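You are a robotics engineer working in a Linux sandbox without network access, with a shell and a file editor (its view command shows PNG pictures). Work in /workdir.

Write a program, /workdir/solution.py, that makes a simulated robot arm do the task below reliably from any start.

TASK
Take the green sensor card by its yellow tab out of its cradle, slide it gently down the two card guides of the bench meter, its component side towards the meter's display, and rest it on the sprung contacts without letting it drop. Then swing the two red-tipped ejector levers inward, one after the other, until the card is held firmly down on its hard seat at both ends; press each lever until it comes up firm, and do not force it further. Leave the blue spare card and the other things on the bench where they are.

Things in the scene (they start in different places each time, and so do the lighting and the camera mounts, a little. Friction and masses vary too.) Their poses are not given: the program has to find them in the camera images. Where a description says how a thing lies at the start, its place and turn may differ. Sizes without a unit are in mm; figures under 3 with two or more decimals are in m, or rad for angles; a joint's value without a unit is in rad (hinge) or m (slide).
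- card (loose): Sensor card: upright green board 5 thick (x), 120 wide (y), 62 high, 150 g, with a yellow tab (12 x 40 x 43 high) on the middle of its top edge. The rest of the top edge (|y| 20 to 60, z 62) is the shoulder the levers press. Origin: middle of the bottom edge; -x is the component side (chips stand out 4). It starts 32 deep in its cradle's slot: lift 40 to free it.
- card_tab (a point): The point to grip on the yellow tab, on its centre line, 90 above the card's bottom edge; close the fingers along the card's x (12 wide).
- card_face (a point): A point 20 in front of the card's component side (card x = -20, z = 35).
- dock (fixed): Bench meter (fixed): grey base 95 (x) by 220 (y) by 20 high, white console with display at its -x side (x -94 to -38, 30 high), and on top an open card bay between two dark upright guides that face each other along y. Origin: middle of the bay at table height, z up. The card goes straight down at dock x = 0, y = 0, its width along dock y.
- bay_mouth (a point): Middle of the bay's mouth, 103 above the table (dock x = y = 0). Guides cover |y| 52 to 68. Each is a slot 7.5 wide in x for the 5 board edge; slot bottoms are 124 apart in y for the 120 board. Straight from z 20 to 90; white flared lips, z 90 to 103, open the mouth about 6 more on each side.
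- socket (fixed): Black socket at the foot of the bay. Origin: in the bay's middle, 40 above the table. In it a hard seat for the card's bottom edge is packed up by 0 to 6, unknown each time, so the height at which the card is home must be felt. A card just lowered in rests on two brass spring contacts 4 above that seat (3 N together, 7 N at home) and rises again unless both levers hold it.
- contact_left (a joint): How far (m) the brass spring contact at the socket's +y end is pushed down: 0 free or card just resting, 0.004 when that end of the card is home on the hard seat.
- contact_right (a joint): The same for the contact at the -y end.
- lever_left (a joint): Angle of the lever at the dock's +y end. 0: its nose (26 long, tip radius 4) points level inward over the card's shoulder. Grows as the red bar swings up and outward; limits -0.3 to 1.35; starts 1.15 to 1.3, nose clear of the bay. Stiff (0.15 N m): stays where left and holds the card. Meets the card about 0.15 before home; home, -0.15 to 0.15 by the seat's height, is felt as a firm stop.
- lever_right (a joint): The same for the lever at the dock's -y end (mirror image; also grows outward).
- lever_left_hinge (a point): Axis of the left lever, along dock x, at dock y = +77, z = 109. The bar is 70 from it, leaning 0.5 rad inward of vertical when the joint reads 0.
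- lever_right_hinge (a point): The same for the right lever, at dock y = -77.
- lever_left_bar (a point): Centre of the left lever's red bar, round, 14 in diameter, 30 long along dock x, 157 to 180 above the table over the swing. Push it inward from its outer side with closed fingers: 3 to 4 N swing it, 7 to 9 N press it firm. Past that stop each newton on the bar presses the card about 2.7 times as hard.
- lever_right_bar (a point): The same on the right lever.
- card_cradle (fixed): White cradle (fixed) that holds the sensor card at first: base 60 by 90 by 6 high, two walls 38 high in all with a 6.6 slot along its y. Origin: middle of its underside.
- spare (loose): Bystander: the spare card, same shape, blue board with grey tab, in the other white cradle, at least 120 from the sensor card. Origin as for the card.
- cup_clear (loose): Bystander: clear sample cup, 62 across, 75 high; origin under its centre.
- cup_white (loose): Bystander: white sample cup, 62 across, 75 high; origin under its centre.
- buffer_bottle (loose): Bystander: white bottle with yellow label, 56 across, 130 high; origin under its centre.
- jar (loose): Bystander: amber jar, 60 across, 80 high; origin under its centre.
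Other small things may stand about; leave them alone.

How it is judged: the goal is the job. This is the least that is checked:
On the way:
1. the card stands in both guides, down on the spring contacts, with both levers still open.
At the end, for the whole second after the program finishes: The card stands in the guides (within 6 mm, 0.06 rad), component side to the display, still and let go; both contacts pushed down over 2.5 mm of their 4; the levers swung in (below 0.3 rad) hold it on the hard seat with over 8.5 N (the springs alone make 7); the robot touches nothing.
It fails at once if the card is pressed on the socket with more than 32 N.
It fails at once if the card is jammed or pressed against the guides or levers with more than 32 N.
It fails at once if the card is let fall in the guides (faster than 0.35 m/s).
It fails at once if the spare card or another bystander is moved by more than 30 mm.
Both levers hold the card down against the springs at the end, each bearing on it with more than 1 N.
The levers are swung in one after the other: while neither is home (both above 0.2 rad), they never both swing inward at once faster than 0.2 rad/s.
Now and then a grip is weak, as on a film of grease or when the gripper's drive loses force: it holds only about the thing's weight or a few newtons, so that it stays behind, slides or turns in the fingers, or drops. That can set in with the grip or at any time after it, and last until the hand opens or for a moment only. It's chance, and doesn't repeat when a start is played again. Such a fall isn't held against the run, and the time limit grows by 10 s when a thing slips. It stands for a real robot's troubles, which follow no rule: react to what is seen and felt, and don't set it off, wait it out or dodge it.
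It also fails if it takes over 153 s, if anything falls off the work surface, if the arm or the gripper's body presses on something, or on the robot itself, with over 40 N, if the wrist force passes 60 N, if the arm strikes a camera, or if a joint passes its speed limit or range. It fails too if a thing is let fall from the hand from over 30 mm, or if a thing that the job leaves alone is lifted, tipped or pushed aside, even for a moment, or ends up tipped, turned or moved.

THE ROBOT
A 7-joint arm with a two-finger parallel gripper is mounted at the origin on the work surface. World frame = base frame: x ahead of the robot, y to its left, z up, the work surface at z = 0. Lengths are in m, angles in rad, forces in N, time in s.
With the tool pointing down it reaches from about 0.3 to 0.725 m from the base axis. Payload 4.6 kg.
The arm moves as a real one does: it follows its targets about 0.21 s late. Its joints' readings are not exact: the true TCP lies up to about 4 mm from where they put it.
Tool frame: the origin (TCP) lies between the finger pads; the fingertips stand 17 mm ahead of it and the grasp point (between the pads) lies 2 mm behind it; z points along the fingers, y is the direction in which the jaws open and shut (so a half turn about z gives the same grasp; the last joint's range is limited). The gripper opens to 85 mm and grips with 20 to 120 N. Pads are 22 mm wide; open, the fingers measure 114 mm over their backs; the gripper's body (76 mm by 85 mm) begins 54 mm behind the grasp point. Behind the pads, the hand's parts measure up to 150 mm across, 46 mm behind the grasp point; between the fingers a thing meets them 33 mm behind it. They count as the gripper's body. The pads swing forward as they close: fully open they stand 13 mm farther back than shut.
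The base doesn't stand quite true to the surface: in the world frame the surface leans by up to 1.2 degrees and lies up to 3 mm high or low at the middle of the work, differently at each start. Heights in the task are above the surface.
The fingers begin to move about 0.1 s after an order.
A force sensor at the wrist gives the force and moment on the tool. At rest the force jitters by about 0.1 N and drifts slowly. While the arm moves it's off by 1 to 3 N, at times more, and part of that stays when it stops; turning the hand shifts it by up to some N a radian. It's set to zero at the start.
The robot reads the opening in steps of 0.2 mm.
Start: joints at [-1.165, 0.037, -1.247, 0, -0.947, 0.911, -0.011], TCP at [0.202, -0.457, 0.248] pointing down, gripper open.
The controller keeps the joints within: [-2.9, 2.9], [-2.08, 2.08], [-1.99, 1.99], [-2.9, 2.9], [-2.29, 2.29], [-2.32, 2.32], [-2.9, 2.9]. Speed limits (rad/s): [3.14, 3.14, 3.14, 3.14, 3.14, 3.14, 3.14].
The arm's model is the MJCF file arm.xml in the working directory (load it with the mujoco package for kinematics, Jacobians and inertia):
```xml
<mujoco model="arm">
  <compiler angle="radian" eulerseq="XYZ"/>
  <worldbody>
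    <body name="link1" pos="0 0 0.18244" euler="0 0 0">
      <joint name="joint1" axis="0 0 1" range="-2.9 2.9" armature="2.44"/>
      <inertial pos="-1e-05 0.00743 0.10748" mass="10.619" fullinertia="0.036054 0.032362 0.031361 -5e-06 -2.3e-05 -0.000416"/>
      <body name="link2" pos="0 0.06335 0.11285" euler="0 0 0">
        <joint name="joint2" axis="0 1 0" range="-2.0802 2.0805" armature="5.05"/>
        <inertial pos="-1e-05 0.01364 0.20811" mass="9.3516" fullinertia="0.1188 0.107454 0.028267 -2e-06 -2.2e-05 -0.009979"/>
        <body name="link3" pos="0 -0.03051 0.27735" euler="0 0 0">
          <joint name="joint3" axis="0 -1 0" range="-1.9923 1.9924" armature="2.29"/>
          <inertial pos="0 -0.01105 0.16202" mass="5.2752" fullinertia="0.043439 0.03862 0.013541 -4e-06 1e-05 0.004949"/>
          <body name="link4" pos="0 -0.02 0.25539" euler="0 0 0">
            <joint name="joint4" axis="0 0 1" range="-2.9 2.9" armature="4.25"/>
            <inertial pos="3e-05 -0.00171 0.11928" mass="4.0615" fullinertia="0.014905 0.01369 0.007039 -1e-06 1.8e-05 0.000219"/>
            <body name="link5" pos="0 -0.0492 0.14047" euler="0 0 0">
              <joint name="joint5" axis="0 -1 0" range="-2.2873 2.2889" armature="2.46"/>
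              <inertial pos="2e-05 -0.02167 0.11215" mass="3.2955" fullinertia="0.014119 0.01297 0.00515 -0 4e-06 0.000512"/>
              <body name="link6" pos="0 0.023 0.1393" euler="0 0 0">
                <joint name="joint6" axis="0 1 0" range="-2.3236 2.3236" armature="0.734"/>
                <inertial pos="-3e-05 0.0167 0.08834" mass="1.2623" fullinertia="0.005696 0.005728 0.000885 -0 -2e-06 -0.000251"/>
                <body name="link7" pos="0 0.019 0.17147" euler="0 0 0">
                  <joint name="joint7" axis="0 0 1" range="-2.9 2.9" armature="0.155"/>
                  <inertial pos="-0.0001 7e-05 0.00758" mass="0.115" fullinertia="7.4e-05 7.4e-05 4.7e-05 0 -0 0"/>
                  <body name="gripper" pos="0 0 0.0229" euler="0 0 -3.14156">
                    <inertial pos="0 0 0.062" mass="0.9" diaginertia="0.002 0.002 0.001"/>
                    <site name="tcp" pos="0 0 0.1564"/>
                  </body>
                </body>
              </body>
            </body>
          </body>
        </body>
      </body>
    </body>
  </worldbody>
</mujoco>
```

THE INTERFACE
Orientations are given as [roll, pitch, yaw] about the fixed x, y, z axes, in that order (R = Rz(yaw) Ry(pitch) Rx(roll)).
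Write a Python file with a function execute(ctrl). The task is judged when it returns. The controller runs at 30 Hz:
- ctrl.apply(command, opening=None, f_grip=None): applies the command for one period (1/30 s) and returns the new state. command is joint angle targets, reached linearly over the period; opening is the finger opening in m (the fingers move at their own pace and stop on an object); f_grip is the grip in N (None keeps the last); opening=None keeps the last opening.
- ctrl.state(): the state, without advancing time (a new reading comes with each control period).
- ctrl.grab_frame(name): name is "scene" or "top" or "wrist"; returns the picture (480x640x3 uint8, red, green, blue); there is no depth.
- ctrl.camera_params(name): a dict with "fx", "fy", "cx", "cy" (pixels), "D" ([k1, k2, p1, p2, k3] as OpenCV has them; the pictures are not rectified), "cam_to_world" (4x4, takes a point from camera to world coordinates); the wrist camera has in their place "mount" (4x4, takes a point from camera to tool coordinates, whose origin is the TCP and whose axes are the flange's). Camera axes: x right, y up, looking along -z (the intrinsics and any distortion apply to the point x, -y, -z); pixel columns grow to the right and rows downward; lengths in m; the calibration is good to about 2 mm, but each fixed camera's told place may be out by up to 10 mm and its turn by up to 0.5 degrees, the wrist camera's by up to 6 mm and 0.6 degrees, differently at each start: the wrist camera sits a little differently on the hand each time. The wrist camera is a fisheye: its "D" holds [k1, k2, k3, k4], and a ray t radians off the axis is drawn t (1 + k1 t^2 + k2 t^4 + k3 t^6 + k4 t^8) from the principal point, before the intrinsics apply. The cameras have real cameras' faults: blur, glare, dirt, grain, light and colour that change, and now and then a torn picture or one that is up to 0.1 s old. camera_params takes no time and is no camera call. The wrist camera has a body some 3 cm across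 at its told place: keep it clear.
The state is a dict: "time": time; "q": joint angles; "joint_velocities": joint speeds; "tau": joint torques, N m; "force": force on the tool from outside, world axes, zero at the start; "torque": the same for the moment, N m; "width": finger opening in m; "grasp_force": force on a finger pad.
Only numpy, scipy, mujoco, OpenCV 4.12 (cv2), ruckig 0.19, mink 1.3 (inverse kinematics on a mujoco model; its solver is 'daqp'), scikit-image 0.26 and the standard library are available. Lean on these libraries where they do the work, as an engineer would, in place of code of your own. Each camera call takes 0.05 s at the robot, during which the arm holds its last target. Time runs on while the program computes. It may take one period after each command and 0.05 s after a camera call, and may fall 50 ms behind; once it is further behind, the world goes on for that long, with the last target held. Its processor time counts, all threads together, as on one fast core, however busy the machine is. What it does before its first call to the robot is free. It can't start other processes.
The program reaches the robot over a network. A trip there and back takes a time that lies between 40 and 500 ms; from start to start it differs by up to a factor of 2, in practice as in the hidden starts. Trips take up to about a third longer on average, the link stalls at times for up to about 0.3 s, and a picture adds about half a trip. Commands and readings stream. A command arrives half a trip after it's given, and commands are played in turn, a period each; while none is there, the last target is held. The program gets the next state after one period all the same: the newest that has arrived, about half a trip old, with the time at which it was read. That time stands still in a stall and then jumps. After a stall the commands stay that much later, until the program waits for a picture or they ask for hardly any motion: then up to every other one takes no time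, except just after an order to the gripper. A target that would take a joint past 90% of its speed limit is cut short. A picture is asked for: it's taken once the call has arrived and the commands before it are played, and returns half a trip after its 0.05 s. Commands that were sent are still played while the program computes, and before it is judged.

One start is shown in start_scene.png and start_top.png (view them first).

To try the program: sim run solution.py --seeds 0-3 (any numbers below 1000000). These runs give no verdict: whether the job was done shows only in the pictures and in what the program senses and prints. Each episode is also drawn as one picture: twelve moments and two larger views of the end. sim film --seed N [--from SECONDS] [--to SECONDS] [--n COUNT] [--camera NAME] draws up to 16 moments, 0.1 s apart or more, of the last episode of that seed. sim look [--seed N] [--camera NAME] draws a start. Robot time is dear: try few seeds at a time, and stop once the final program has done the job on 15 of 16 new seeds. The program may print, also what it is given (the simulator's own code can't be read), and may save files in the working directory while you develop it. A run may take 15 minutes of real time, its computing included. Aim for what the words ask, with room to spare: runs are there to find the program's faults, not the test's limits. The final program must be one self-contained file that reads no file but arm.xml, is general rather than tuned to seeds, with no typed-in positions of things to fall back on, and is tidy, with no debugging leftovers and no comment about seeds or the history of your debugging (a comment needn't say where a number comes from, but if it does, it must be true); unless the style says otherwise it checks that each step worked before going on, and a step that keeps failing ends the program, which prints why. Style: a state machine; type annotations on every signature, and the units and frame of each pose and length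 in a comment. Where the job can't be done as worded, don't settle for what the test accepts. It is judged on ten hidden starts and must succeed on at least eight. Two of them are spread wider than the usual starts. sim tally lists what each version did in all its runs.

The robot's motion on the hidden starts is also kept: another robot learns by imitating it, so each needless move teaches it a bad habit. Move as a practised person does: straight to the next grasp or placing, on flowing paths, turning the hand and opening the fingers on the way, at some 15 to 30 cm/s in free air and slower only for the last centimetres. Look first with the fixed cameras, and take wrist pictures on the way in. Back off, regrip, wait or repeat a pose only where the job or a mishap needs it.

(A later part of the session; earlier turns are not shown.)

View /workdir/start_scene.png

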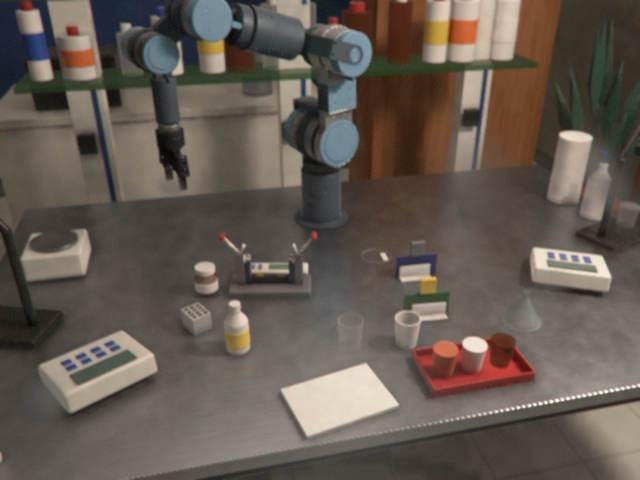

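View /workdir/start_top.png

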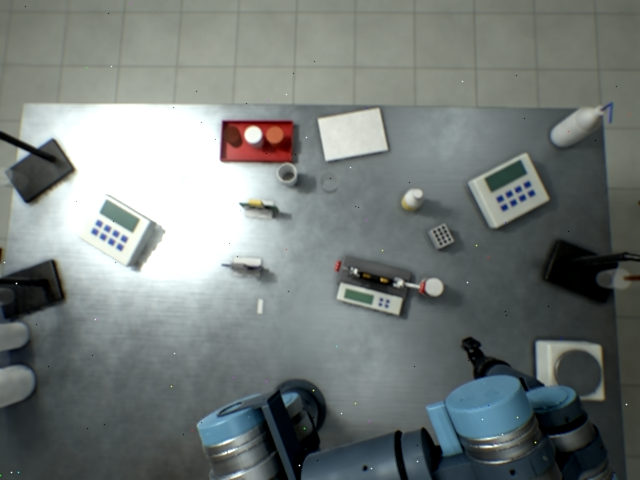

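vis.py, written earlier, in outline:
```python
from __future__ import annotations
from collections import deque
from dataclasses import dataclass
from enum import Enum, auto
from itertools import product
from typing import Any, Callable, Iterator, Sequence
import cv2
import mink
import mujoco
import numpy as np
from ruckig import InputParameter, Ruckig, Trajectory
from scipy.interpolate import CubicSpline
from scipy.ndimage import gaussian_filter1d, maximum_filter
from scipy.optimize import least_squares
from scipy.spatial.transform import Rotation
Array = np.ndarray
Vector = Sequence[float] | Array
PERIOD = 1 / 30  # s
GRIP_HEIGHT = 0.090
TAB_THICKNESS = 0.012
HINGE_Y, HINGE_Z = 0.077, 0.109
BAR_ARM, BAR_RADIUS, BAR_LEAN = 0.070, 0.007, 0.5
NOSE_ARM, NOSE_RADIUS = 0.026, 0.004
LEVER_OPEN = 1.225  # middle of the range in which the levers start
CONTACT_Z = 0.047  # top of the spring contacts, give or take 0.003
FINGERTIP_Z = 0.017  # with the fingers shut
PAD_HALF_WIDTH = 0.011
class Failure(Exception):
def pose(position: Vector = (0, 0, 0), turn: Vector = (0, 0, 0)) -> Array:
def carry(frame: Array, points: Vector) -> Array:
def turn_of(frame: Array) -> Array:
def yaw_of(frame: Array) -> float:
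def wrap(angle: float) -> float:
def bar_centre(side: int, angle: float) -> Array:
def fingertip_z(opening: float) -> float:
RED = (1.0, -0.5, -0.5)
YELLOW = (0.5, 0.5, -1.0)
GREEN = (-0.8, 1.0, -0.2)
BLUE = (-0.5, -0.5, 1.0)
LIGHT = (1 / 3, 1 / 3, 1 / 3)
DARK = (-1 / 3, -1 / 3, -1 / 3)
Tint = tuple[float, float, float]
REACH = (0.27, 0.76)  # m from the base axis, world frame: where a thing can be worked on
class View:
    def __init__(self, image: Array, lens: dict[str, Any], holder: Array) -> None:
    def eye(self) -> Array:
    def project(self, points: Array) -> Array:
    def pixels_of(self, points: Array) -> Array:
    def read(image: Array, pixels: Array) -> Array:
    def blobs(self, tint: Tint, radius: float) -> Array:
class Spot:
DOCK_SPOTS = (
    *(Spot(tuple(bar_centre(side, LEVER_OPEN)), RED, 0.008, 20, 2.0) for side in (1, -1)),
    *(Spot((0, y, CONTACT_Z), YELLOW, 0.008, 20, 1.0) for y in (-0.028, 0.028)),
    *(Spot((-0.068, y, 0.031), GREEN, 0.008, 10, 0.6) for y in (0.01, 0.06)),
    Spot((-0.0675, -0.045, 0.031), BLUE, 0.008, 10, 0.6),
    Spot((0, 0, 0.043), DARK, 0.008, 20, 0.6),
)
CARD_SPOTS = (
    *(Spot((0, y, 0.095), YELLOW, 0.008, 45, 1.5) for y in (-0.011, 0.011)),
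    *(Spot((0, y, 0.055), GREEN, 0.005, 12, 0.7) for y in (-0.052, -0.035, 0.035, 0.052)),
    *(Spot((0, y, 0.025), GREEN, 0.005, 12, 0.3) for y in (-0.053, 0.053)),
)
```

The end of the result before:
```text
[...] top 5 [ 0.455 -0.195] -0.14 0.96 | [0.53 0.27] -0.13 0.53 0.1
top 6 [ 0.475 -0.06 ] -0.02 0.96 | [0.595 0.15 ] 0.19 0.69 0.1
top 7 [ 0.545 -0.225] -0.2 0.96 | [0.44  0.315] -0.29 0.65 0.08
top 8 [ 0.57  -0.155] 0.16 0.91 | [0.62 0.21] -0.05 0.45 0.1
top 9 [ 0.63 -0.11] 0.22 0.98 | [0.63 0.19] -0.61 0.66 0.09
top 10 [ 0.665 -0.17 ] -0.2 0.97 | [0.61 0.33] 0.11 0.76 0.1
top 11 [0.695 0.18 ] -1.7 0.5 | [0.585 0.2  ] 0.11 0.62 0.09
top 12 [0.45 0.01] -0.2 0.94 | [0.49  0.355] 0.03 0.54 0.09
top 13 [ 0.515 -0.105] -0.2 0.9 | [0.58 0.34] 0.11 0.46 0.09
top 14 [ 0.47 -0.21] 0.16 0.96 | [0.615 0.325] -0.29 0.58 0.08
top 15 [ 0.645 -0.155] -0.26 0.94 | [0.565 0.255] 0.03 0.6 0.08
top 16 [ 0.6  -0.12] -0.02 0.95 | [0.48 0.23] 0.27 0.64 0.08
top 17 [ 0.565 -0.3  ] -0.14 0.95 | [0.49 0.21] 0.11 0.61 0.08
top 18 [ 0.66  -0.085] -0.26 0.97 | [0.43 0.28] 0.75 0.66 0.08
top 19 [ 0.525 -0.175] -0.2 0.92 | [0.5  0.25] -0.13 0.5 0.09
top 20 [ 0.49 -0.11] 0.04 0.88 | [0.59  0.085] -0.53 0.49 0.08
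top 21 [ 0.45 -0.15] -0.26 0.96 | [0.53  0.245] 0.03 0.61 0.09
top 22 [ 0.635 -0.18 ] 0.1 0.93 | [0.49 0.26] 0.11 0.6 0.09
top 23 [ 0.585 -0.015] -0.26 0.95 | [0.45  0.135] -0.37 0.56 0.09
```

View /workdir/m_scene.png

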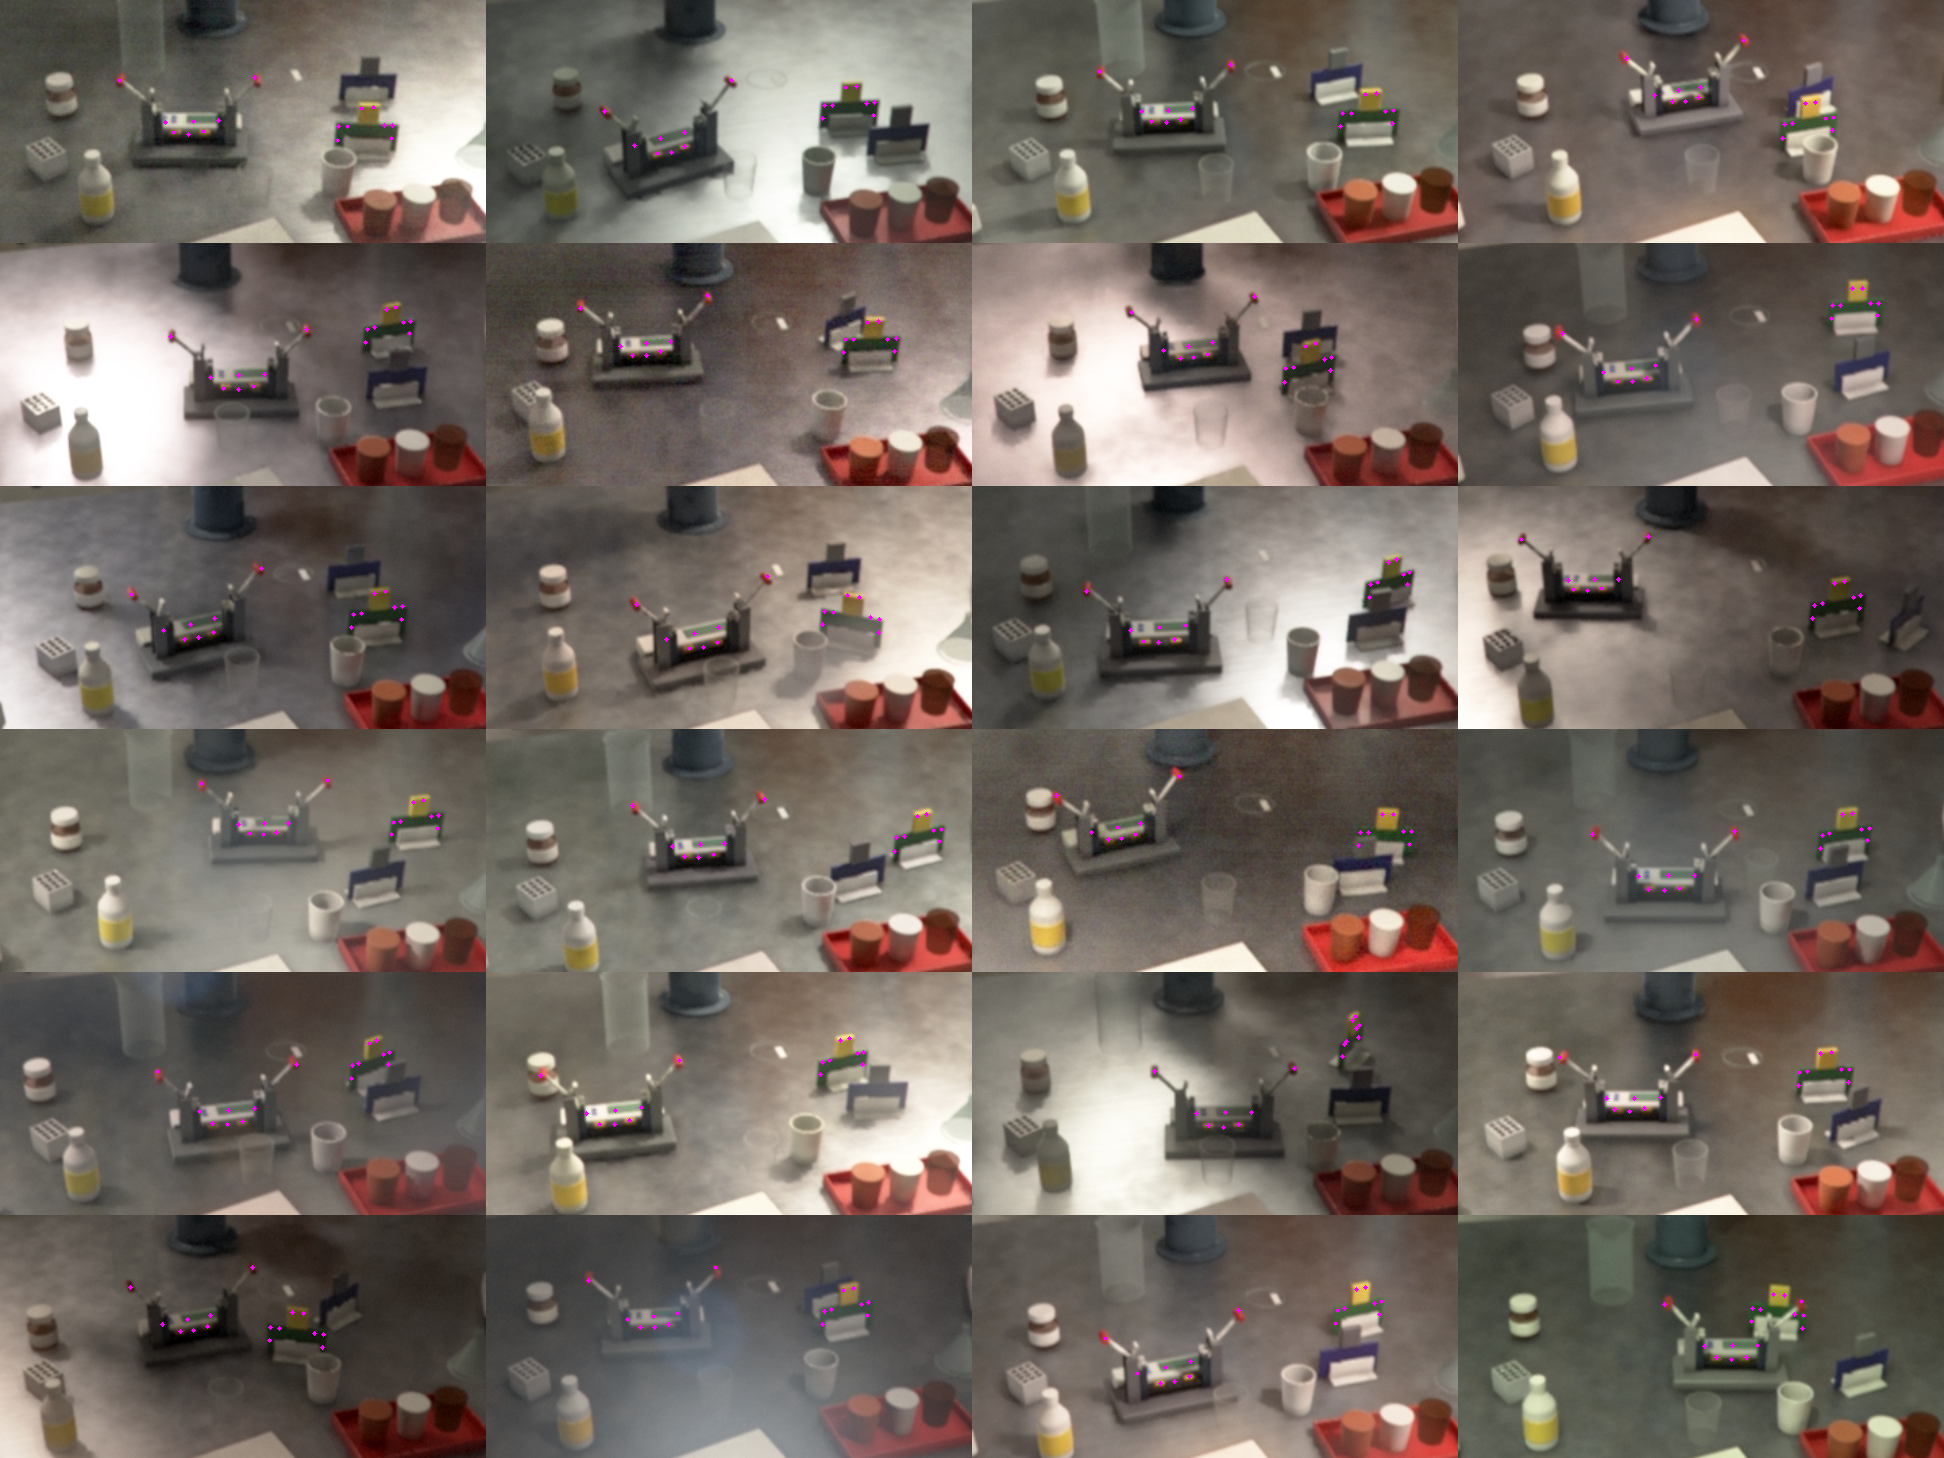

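```bash
cd /workdir; cat > part_fit.py <<'E'

# ------------------------------------------------------------------ fine fit to outlines

@dataclass(frozen=True)
class Part:
    """A box, or a cylinder along x, fixed to a body. With no tint it only hides other parts."""
    body: str
    centre: Vector  # m, the body's frame
    half: Vector  # m, half sizes
    tint: Tint | None
    round: bool = False

    def corners(self) -> Array:
        """Points (m, the body's frame) whose convex hull is the part."""
        angles = np.linspace(0, 2 * np.pi, 24, endpoint=False)
        section = zip(np.cos(angles), np.sin(angles)) if self.round else product((-1, 1), repeat=2)
        return self.centre + np.array([(x, y, z) for y, z in section for x in (-1, 1)]) * self.half

    def hides(self, eye: Array, points: Array) -> Array:
        """Whether the part stands between the eye and each point (m, the body's frame)."""
        half = np.asarray(self.half) + 0.0005
        rays = points - eye + 1e-12
        low, high = (self.centre - half - eye) / rays, (self.centre + half - eye) / rays
        enter, leave = np.minimum(low, high).max(axis=1), np.maximum(low, high).min(axis=1)
        return (enter < leave) & (enter > 0) & (enter < 0.985)


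@dataclass
class Body:
    """A frame whose pose in its parent ("world", "tool" or an earlier body) is roughly known."""
    parent: str
    guess: Array  # pose, parent frame
    spread: Array  # 6 x n: one-sigma shifts (m) and turns (rad) in the body's own frame


def spread_of(*sigmas: float) -> Array:
    """Spread of six independent errors: three shifts (m), three turns (rad); zero means known."""
    return np.diag(sigmas)[:, np.array(sigmas) > 0]


CARD_PARTS = (
    Part("card", (0, 0, 0.0835), (0.006, 0.020, 0.0215), YELLOW),
    Part("card", (0, 0, 0.031), (0.0025, 0.060, 0.031), GREEN),
)
CRADLE_PARTS = (
    Part("card", (0, 0, -0.003), (0.030, 0.045, 0.003), None),
    Part("card", (0, 0, 0.016), (0.010, 0.045, 0.016), None),
)
DOCK_PARTS = (
    Part("dock", (-0.066, 0, 0.015), (0.028, 0.100, 0.015), LIGHT),  # console
    Part("dock", (-0.068, 0.035, 0.031), (0.015, 0.045, 0), DARK),  # display
    *(Part("dock", (x, y, 0.031), (0.005, 0.005, 0), DARK)  # buttons
      for x in (-0.060, -0.075) for y in (-0.035, -0.055)),
    *(Part("contacts", (0, y, 0), (0.005, 0.010, 0), YELLOW) for y in (-0.028, 0.028)),
    *(Part("dock", (0, y, 0.065), (0.014, 0.018, 0.045), None) for y in (-0.070, 0.070)),  # guides
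    Part("dock", (-0.010, 0, 0.055), (0.002, 0.052, 0.035), None),  # back wall of the bay
    *(Part(lever, (0, -BAR_ARM * np.sin(BAR_LEAN), BAR_ARM * np.cos(BAR_LEAN)),
           (0.015, BAR_RADIUS, BAR_RADIUS), RED, round=True) for lever in ("left", "right")),
)


def hand_parts(opening: float) -> tuple[Part, ...]:
    """The finger pads at an opening (m) and boxes around the rest of the hand, tool frame."""
    tip, gap = fingertip_z(opening), opening / 2
    return (
        *(Part("tool", (0, side * (gap + 0.00375), tip - 0.01875), (PAD_HALF_WIDTH, 0.00375, 0.01875), DARK)
          for side in (1, -1)),
        *(Part("tool", (0, side * (gap + 0.030), tip - 0.065), (0.016, 0.030, 0.032), None)
          for side in (1, -1)),
        Part("tool", (0, 0, -0.105), (0.030, 0.045, 0.050), None),
    )


def dock_bodies(guess: Array, lever_angle: float) -> dict[str, Body]:
    """The dock near a guessed pose (world frame), with its levers near an angle (rad)."""
    swing = spread_of(0, 0, 0, 0.06, 0, 0)
    hinge = pose((0, HINGE_Y, HINGE_Z), (-lever_angle, 0, 0))
    return {
        "dock": Body("world", guess, spread_of(0.01, 0.01, 0.005, 0.012, 0.012, 0.05)),
        "contacts": Body("dock", pose((0, 0, CONTACT_Z)), spread_of(0, 0, 0.002, 0, 0, 0)),
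        "left": Body("dock", hinge, swing),
        "right": Body("dock", pose(turn=(0, 0, np.pi)) @ hinge, swing),
    }


class OutlineFit:
    """Moves bodies, the wrist camera ("eye") among them, until their outlines lie on a picture's edges."""

    NOISE = 0.5  # pixels, of one edge point
    SPACING = 2.0  # pixels between edge points

    def __init__(self, view: View, bodies: dict[str, Body], parts: Sequence[Part],
                 reaches: Sequence[float] = (6, 4, 2.5, 1.5, 1.5)) -> None:
        """`reaches` are how far (pixels) edges are sought in each round."""
        self.view, self.bodies, self.parts = view, bodies, parts
        ends = np.cumsum([body.spread.shape[1] for body in bodies.values()])
        self.slots = {name: slice(end - body.spread.shape[1], end) for (name, body), end in zip(bodies.items(), ends)}
        errors = np.zeros(ends[-1])  # in sigmas
        for reach in reaches:
            frames = self.frames(errors)
            owners, points, edges, normals, found = self.find_edges(frames, reach)

            def misfit(trial: Array) -> Array:
                pixels = self.pixels(self.frames(trial), owners, points)
                return np.sum((pixels - edges) * normals, axis=1) / self.NOISE

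            weights = found.astype(float)
            for _ in range(2):
                step = least_squares(lambda trial: np.r_[misfit(trial) * weights, trial], errors,
                                     method="lm", diff_step=None, x_scale=1.0, ftol=1e-3)
                errors = step.x
                weights = found / np.sqrt(1 + (misfit(errors) / (0.5 * reach)) ** 2) ** 2
        self.errors = errors
        self.covariance = np.linalg.inv(step.jac.T @ step.jac)
        self.poses = self.frames(errors)  # world frame
        on_edge = found & (abs(misfit(errors)) < 1.6)
        self.support = {name: float(on_edge[owners == name].mean()) for name in set(owners)}
        self.debug = (owners, points, edges, normals, found, on_edge)

    def frames(self, errors: Array) -> dict[str, Array]:
        """Pose (world frame) of every body, given how far each is from its guess (sigmas)."""
        frames = {"world": np.eye(4), "tool": self.view.holder}
        for name, body in self.bodies.items():
            shift = body.spread @ errors[self.slots[name]]
            frames[name] = frames[body.parent] @ body.guess @ pose(shift[:3], shift[3:])
        return frames

    def refined(self, name: str) -> Body:
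        """What is known of a body after this picture."""
        body, slot = self.bodies[name], self.slots[name]
        guess = np.linalg.inv(self.poses[body.parent]) @ self.poses[name]
        return Body(body.parent, guess, body.spread @ np.linalg.cholesky(self.covariance[slot, slot]))

    def pixels(self, frames: dict[str, Array], owners: Array, points: Array) -> Array:
        """Pixels of points (m), each in the frame of the body that `owners` names."""
        to_eye = np.linalg.inv(frames["eye"])
        seen = np.empty_like(points)
        for name, frame in frames.items():
            mine = owners == name
            seen[mine] = carry(to_eye @ frame, points[mine])
        return self.view.project(seen)

    def outline(self, frames: dict[str, Array], part: Part) -> tuple[Array, Array, Array]:
        """Visible points of a part's outline (m, its body's frame), their pixels and outward normals."""
        to_eye = np.linalg.inv(frames["eye"]) @ frames[part.body]
        corners = part.corners()
        seen = carry(to_eye, corners)
        flat = seen[:, :2] / np.maximum(seen[:, 2:], 1e-3)
        order = cv2.convexHull(flat.astype(np.float32), returnPoints=False).ravel()
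        ring = corners[np.r_[order, order[0]]]
        lengths = np.linalg.norm(np.diff(self.view.project(carry(to_eye, ring)), axis=0), axis=1)
        run = np.r_[0, np.cumsum(lengths)]
        stations = np.arange(self.SPACING / 2, run[-1], self.SPACING)
        points, ahead = (np.stack([np.interp(stations + lead, run, axis) for axis in ring.T], -1) for lead in (0, 0.05))
        pixels = self.view.project(carry(to_eye, points))
        along = self.view.project(carry(to_eye, ahead)) - pixels
        normals = along[:, ::-1] * (1, -1) / (np.linalg.norm(along, axis=1, keepdims=True) + 1e-12)
        visible = (carry(to_eye, points)[:, 2] > 0.01) & np.all((pixels > 8) & (pixels < (632, 472)), axis=1)
        for other in self.parts:
            if other is not part:
                to_other = np.linalg.inv(frames[other.body])
                visible &= ~other.hides(carry(to_other, frames["eye"][:3, 3]),
                                        carry(to_other @ frames[part.body], points))
        return points[visible], pixels[visible], normals[visible]

    def find_edges(self, frames: dict[str, Array], reach: float) -> list[Array]:
        """Per outline point: its body, the point, the edge's pixel, the normal, whether there is an edge."""
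        step = 0.25  # pixels
        offsets = np.arange(-reach - 2, reach + 2.01, step)
        rows = []
        for part in self.parts:
            if part.tint is None:
                continue
            points, pixels, normals = self.outline(frames, part)
            if len(points) == 0:
                continue
            across = pixels[:, None] + offsets[:, None] * normals[:, None]
            sideways = 0.7 * normals[:, None, ::-1] * (1, -1)
            profile = sum(self.view.read(self.view.rgb, across + k * sideways) for k in (-1, 0, 1)) @ part.tint / 3
            fall = -gaussian_filter1d(profile, 0.6 / step, axis=1, order=1) / step
            peaks = (fall == maximum_filter(fall, (1, 3))) & (abs(offsets) <= reach)
            best = np.argmax(fall * peaks * np.exp(-0.5 * (offsets / reach) ** 2), axis=1).clip(1, len(offsets) - 2)
            before, top, after = (fall[np.arange(len(best)), best + k] for k in (-1, 0, 1))
            shift = offsets[best] + step * 0.5 * (after - before) / np.maximum(2 * top - before - after, 1e-6)
            found = (top > max(2.5, 0.25 * np.median(top))) & (abs(offsets[best]) <= reach)
            shift = np.where(found, shift, 0)
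            rows.append((np.full(len(points), part.body), points, pixels + shift[:, None] * normals, normals, found))
        return [np.concatenate(column) for column in zip(*rows)]

E
cat part_head.py part_vis.py part_fit.py > vis.py; cat > dbg.py <<'E'
import cv2,numpy as np
def overlay(f,im,x,y,w,h,s=5,gain=1.5):
    o=cv2.resize(cv2.convertScaleAbs(im[y:y+h,x:x+w,::-1],alpha=gain),None,fx=s,fy=s,interpolation=cv2.INTER_CUBIC)
    own,pts,ed,nr,found,on=f.debug
    px=f.pixels(f.poses,own,pts)
    for p,e,a,b in zip(px,ed,found,on):
        c=lambda u:tuple((((u-[x,y]+.5)*s-.5)*16).round().astype(int))
        cv2.circle(o,c(p),20,(0,255,0) if b else (0,0,255),-1,cv2.LINE_AA,4)
        if a: cv2.line(o,c(p),c(e),(255,0,255),1,cv2.LINE_AA,4)
    return o
E
cat > t_fit.py <<'E'
from vis import *
from dbg import *
import pickle,time
np.set_printoptions(precision=2,suppress=True,linewidth=170)
o,p,l=pickle.load(open('data/p1.pkl','rb')); P={x[0]:x for x in p}
ims=[];ims2=[]
for t in ['d1','d2','d3','d4','d5','d6','c0','c1','c2','c3','c4','c5']:
    _,im,T,st=P[t]; t0=time.process_time(); v=View(im,o['wrist'],T)
    B={'eye':Body('tool',v.mount,spread_of(.003,.003,.003,.006,.006,.006))}
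    if t[0]=='d':
        g,s=search_near(v,DOCK_SPOTS,pose((.62,-.19,0),(0,0,.2)),.25); B|=dock_bodies(g,LEVER_OPEN); parts=DOCK_PARTS; n='dock'
    else:
        g,s=search_near(v,CARD_SPOTS,pose((.56,.19,0),(0,0,-.1)),.5); B['card']=Body('world',g@pose((0,0,.006)),spread_of(.01,.01,.005,.012,.03,.05)); parts=CARD_PARTS+CRADLE_PARTS; n='card'
    t1=time.process_time()
    f=OutlineFit(v,B,parts+hand_parts(st['width']))
    print(t,round(s,2),g[:2,3]*1e3,f.poses[n][:3,3]*1e3,np.degrees(turn_of(f.poses[n])),'eye',f.errors[:3]*3,f.errors[3:6]*.34,{str(k):round(x,2) for k,x in f.support.items()},round(t1-t0,2),round(time.process_time()-t1,2))
    if t in('d1','d2','d3'): ims.append(overlay(f,im,240,50,160,310,4))
    if t in('c1','c2','c4'): ims2.append(overlay(f,im,240,170,160,170,4))
cv2.imwrite('m.png',np.vstack([np.hstack(ims),np.hstack(ims2)]))
E
python t_fit.py
```

View /workdir/m.png

```text
d1 0.84 [ 611.  -173.5] [ 610.34 -182.57   -0.68] [ 0.57  0.72 13.65] eye [ 1.3  -5.17 -8.53] [ 0.18 -0.01  0.02] {'tool': 0.57, 'right': 1.0, 'dock': 0.65, 'left': 0.08, 'contacts': 1.0} 0.07 0.21
d2 0.7 [ 612.5 -178. ] [ 609.1  -183.59   -0.61] [ 0.51  0.85 13.31] eye [ 1.51 -5.52 -7.79] [0.21 0.05 0.31] {'right': 1.0, 'dock': 0.56, 'contacts': 0.82, 'tool': 0.6} 0.05 0.21
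d3 0.84 [ 609.5 -173.5] [ 608.99 -183.28   -0.08] [-0.08  1.32 13.29] eye [ 1.8  -5.91 -7.67] [ 0.07 -0.04  0.31] {'tool': 0.63, 'right': 0.89, 'dock': 0.74, 'left': 0.29, 'contacts': 1.0} 0.04 0.27
d4 0.62 [ 614.  -173.5] [ 612.2  -177.09    6.59] [ 1.08 -0.26 13.45] eye [ -0.14   1.53 -10.31] [ 0.01 -0.03 -0.19] {'tool': 0.4, 'right': 0.74, 'dock': 0.86, 'left': 1.0, 'contacts': 1.0} 0.04 0.2
d5 0.85 [ 606.5 -181. ] [ 606.44 -184.7     5.27] [ 0.96 -0.2  13.48] eye [  0.03  -1.41 -11.94] [-0.02 -0.19 -0.27] {'right': 0.2, 'dock': 0.75, 'left': 0.0, 'tool': 0.44} 0.03 0.18
d6 0.78 [ 603.5 -173.5] [ 606.64 -179.54   -6.87] [ 0.71  0.08 13.31] eye [ 3.59 -3.79  0.68] [0.14 0.29 0.22] {'tool': 0.6, 'right': 0.97, 'dock': 0.84, 'left': 0.85, 'contacts': 0.85} 0.03 0.19
c0 0.7 [555.5 212.5] [553.04 204.56  -0.72] [ 0.64  1.37 -9.96] eye [ 1.35 -5.73 -7.92] [0.13 0.09 0.32] {'tool': 0.63, 'card': 0.89} 0.01 0.08
c1 0.63 [555.5 202. ] [547.19 196.     4.17] [-0.03  0.96 -9.58] eye [ 1.3  -5.98 -7.74] [0.04 0.16 0.31] {'tool': 0.61, 'card': 0.92} 0.02 0.09
c2 0.61 [555.5 209.5] [548.01 202.07  -4.6 ] [-0.05  1.17 -9.45] eye [ 4.01 -3.98  0.8 ] [0.07 0.15 0.26] {'tool': 0.65, 'card': 0.92} 0.02 0.08
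c3 0.57 [554.  206.5] [549.74 196.1    5.14] [ 0.05  0.99 -9.5 ] eye [ 1.   -5.62 -8.27] [0.06 0.08 0.05] {'tool': 0.68, 'card': 0.98} 0.02 0.08
c4 0.61 [554.  206.5] [547.55 201.04  -2.41] [ 0.09  0.83 -9.62] eye [ 4.16 -3.62  1.18] [0.14 0.08 0.07] {'tool': 0.75, 'card': 0.97} 0.02 0.08
c5 0.6 [554.  206.5] [547.1  199.32   0.55] [ 0.08  0.98 -9.71] eye [ 3.75 -4.36 -2.24] [0.12 0.16 0.17] {'tool': 0.79, 'card': 0.96} 0.02 0.08
```

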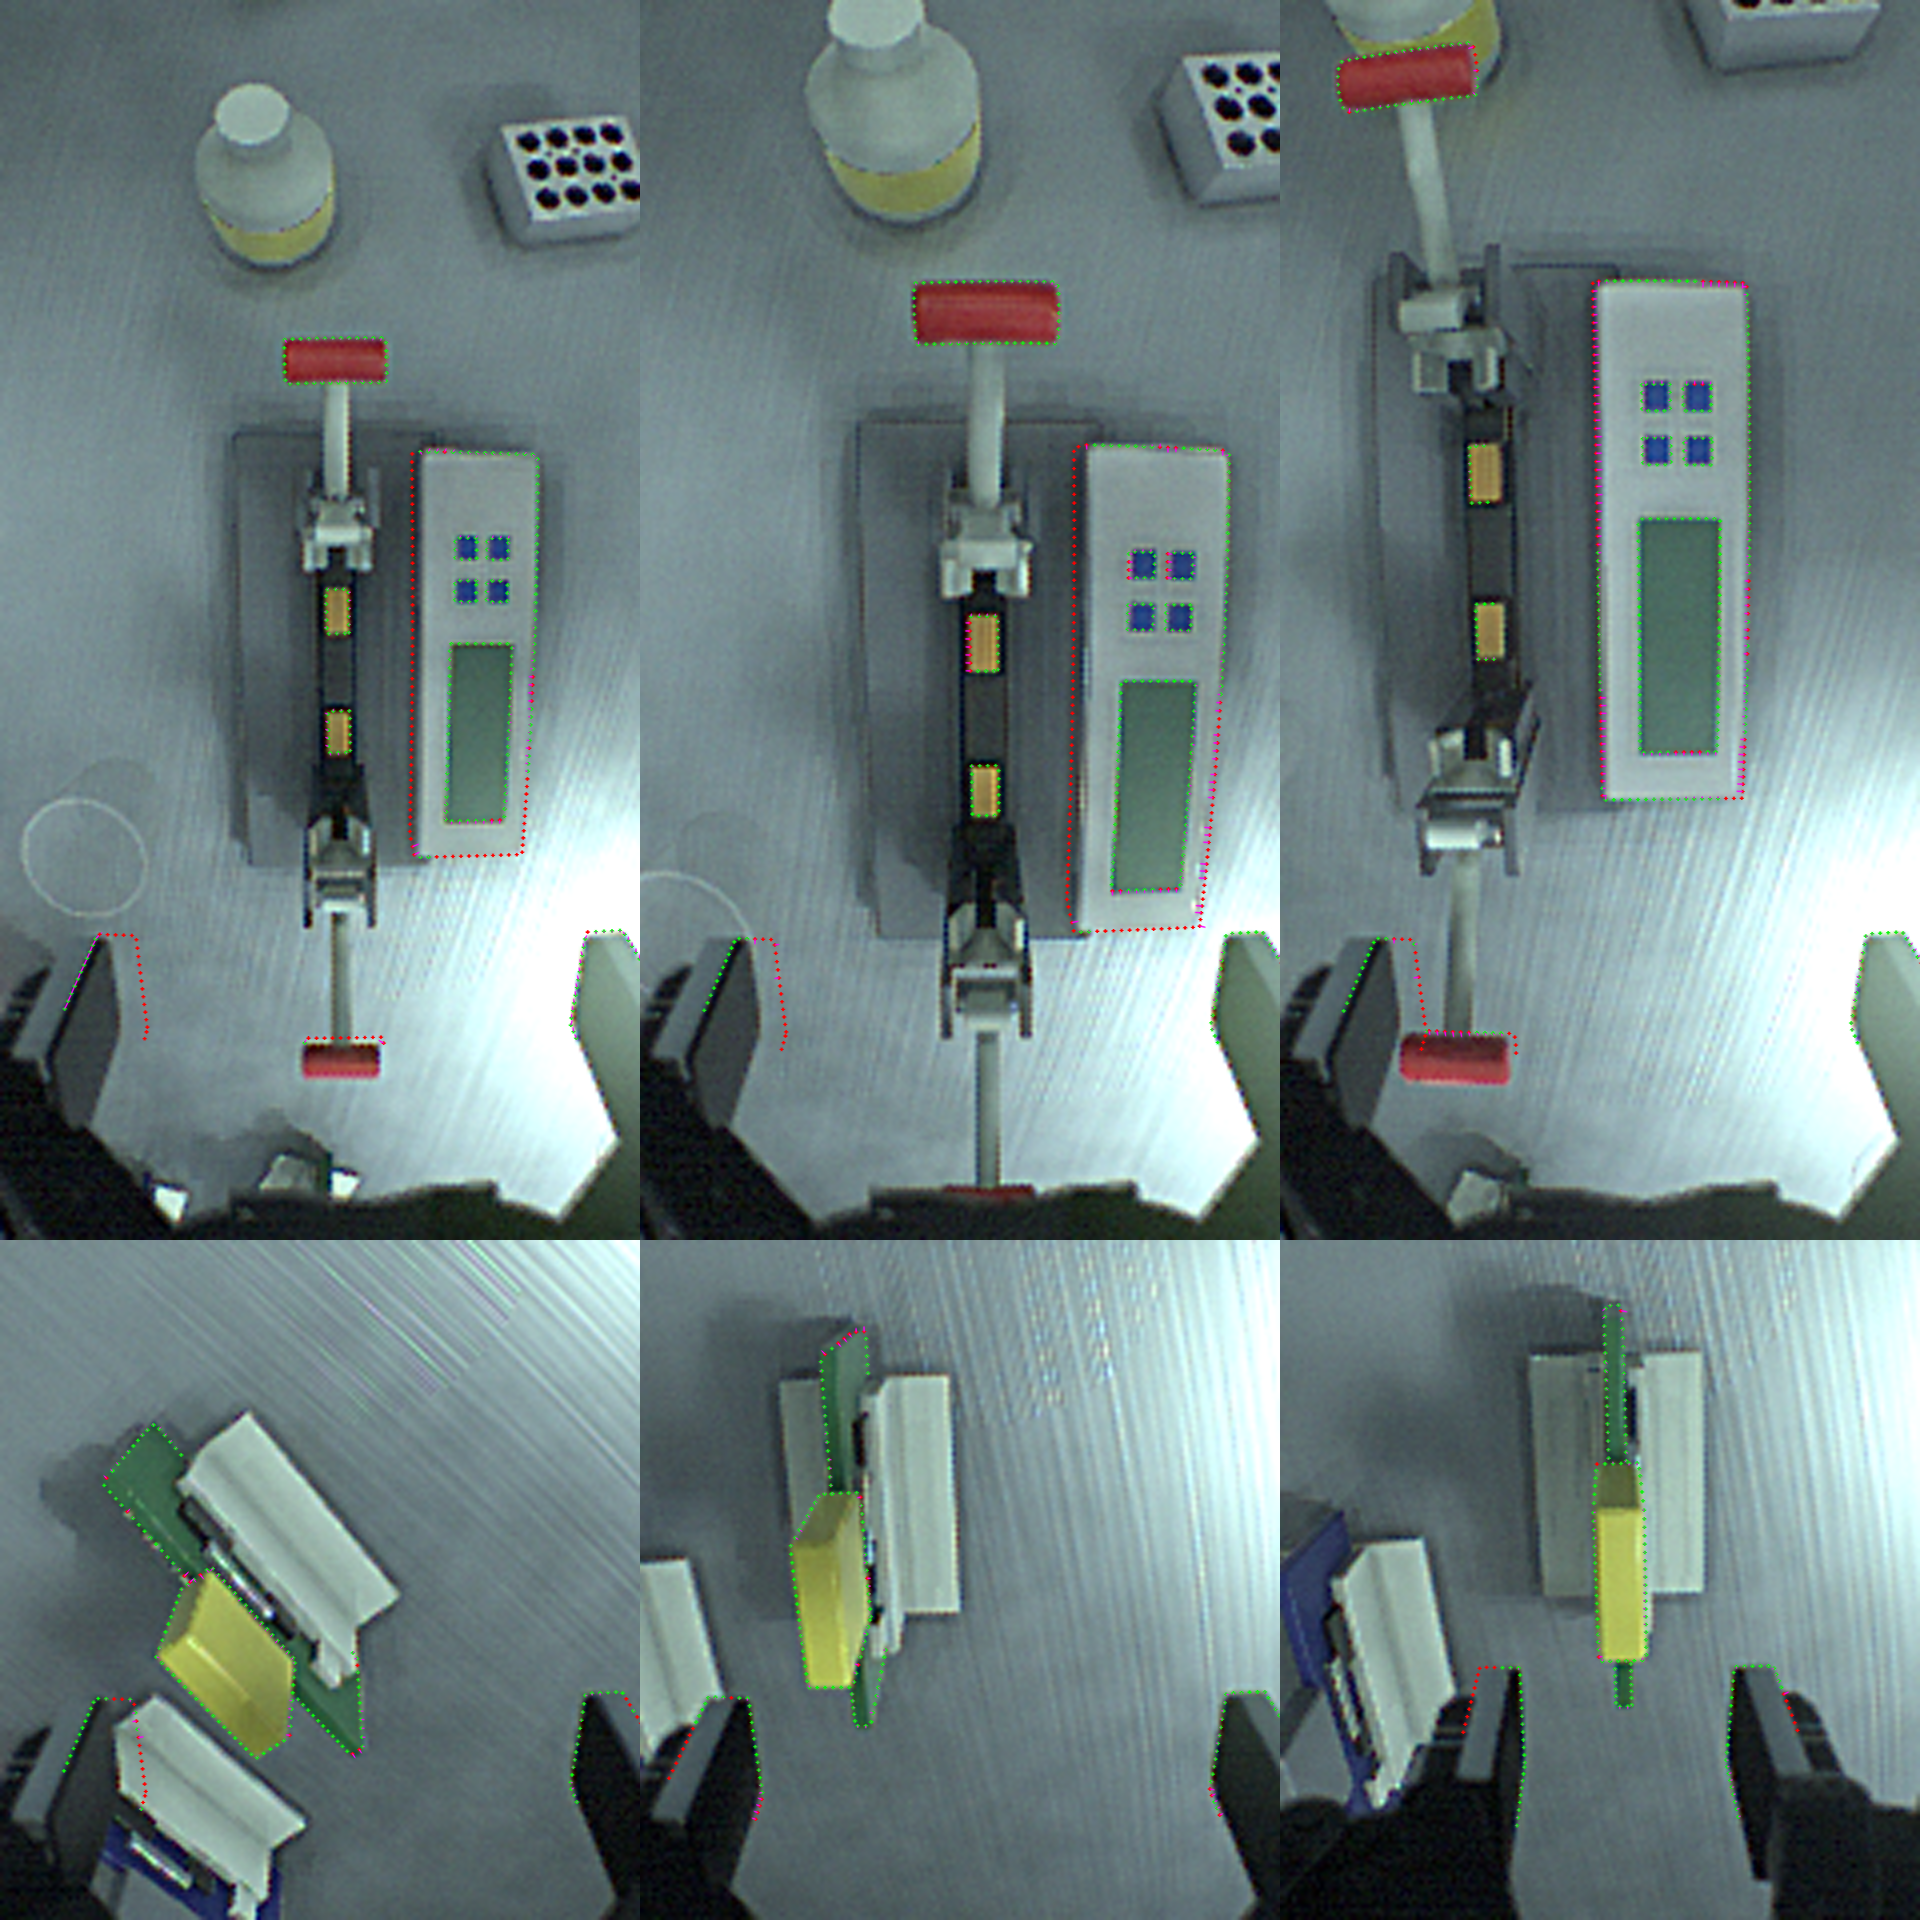

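```bash
cd /workdir; cat > t_lip.py <<'E'
from vis import *
from dbg import *
import pickle,time
np.set_printoptions(precision=2,suppress=True,linewidth=170)
o,p,l=pickle.load(open('data/p1.pkl','rb')); P={x[0]:x for x in p}
ims=[]
for t in ['d2','d3','d4','d5','d6']:
    _,im,T,st=P[t]; v=View(im,o['wrist'],T); v.mount=v.mount@pose((.0041,-.0037,.001),np.radians([.14,.08,.3]))
    B={'eye':Body('tool',v.mount,spread_of(*[1e-5]*6))}
    g,s=search_near(v,DOCK_SPOTS,pose((.62,-.19,0),(0,0,.2)),.25); B|=dock_bodies(g,LEVER_OPEN)
    parts=tuple(x for x in DOCK_PARTS[1:])
    f=OutlineFit(v,B,parts+hand_parts(st['width'])[2:])
    print(t,f.poses['dock'][:3,3]*1e3,np.degrees(turn_of(f.poses['dock'])),f.errors[-3:],f.support)
    row=[]
    for side in (-1,1):
        c=v.pixels_of(carry(f.poses['dock'],[0,side*.066,.105])).round().astype(int); x,y=c-24; s=8
        O=cv2.resize(cv2.convertScaleAbs(im[y:y+48,x:x+48,::-1],alpha=1.7),None,fx=s,fy=s,interpolation=cv2.INTER_CUBIC); O2=O.copy()
        def line(pts,col): cv2.polylines(O2,[((v.pixels_of(carry(f.poses['dock'],np.array(pts)/1e3*[1,side,1]))-[x,y]+.5)*s*16).astype(np.int32)],True,col,1,cv2.LINE_AA,4)
        for k in(-1,1): line([(k*3.75,52,90),(k*9.75,52,103),(k*9.75,68,103),(k*3.75,62,90)],(0,0,255))
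        line([(-13,52,90),(13,52,90),(13,68,90),(-13,68,90)],(255,255,0))
        line([(-13,77,109),(13,77,109)],(0,255,0))
        row+= [O,O2]
    ims.append(np.vstack(row))
cv2.imwrite('m.png',np.hstack(ims))
E
python t_lip.py
```

View /workdir/m.png

```text
d2 [ 605.19 -179.68   -6.54] [ 0.8   1.19 13.05] [0.17 0.   0.61] {np.str_('contacts'): 0.825, np.str_('dock'): 1.0, np.str_('right'): 0.9607843137254902}
d3 [ 605.83 -179.4    -4.  ] [ 0.28  0.53 13.22] [0.44 0.13 0.4 ] {np.str_('contacts'): 1.0, np.str_('dock'): 1.0, np.str_('right'): 0.6458333333333334, np.str_('left'): 0.7619047619047619}
d4 [ 606.96 -180.3    -4.02] [ 0.38  0.53 12.87] [-0.03 -0.98  1.09] {np.str_('contacts'): 0.9761904761904762, np.str_('dock'): 1.0, np.str_('right'): 0.6818181818181818, np.str_('left'): 0.35}
d5 [ 604.44 -179.93   -2.89] [-0.32  0.88 12.82] [0.   0.48 0.02] {np.str_('dock'): 1.0, np.str_('right'): 0.26666666666666666, np.str_('left'): 1.0}
d6 [ 606.03 -179.17   -6.07] [ 0.11  0.67 13.15] [-0.02 -0.95 -0.63] {np.str_('contacts'): 0.9024390243902439, np.str_('dock'): 1.0, np.str_('right'): 0.95, np.str_('left'): 0.7380952380952381}
```

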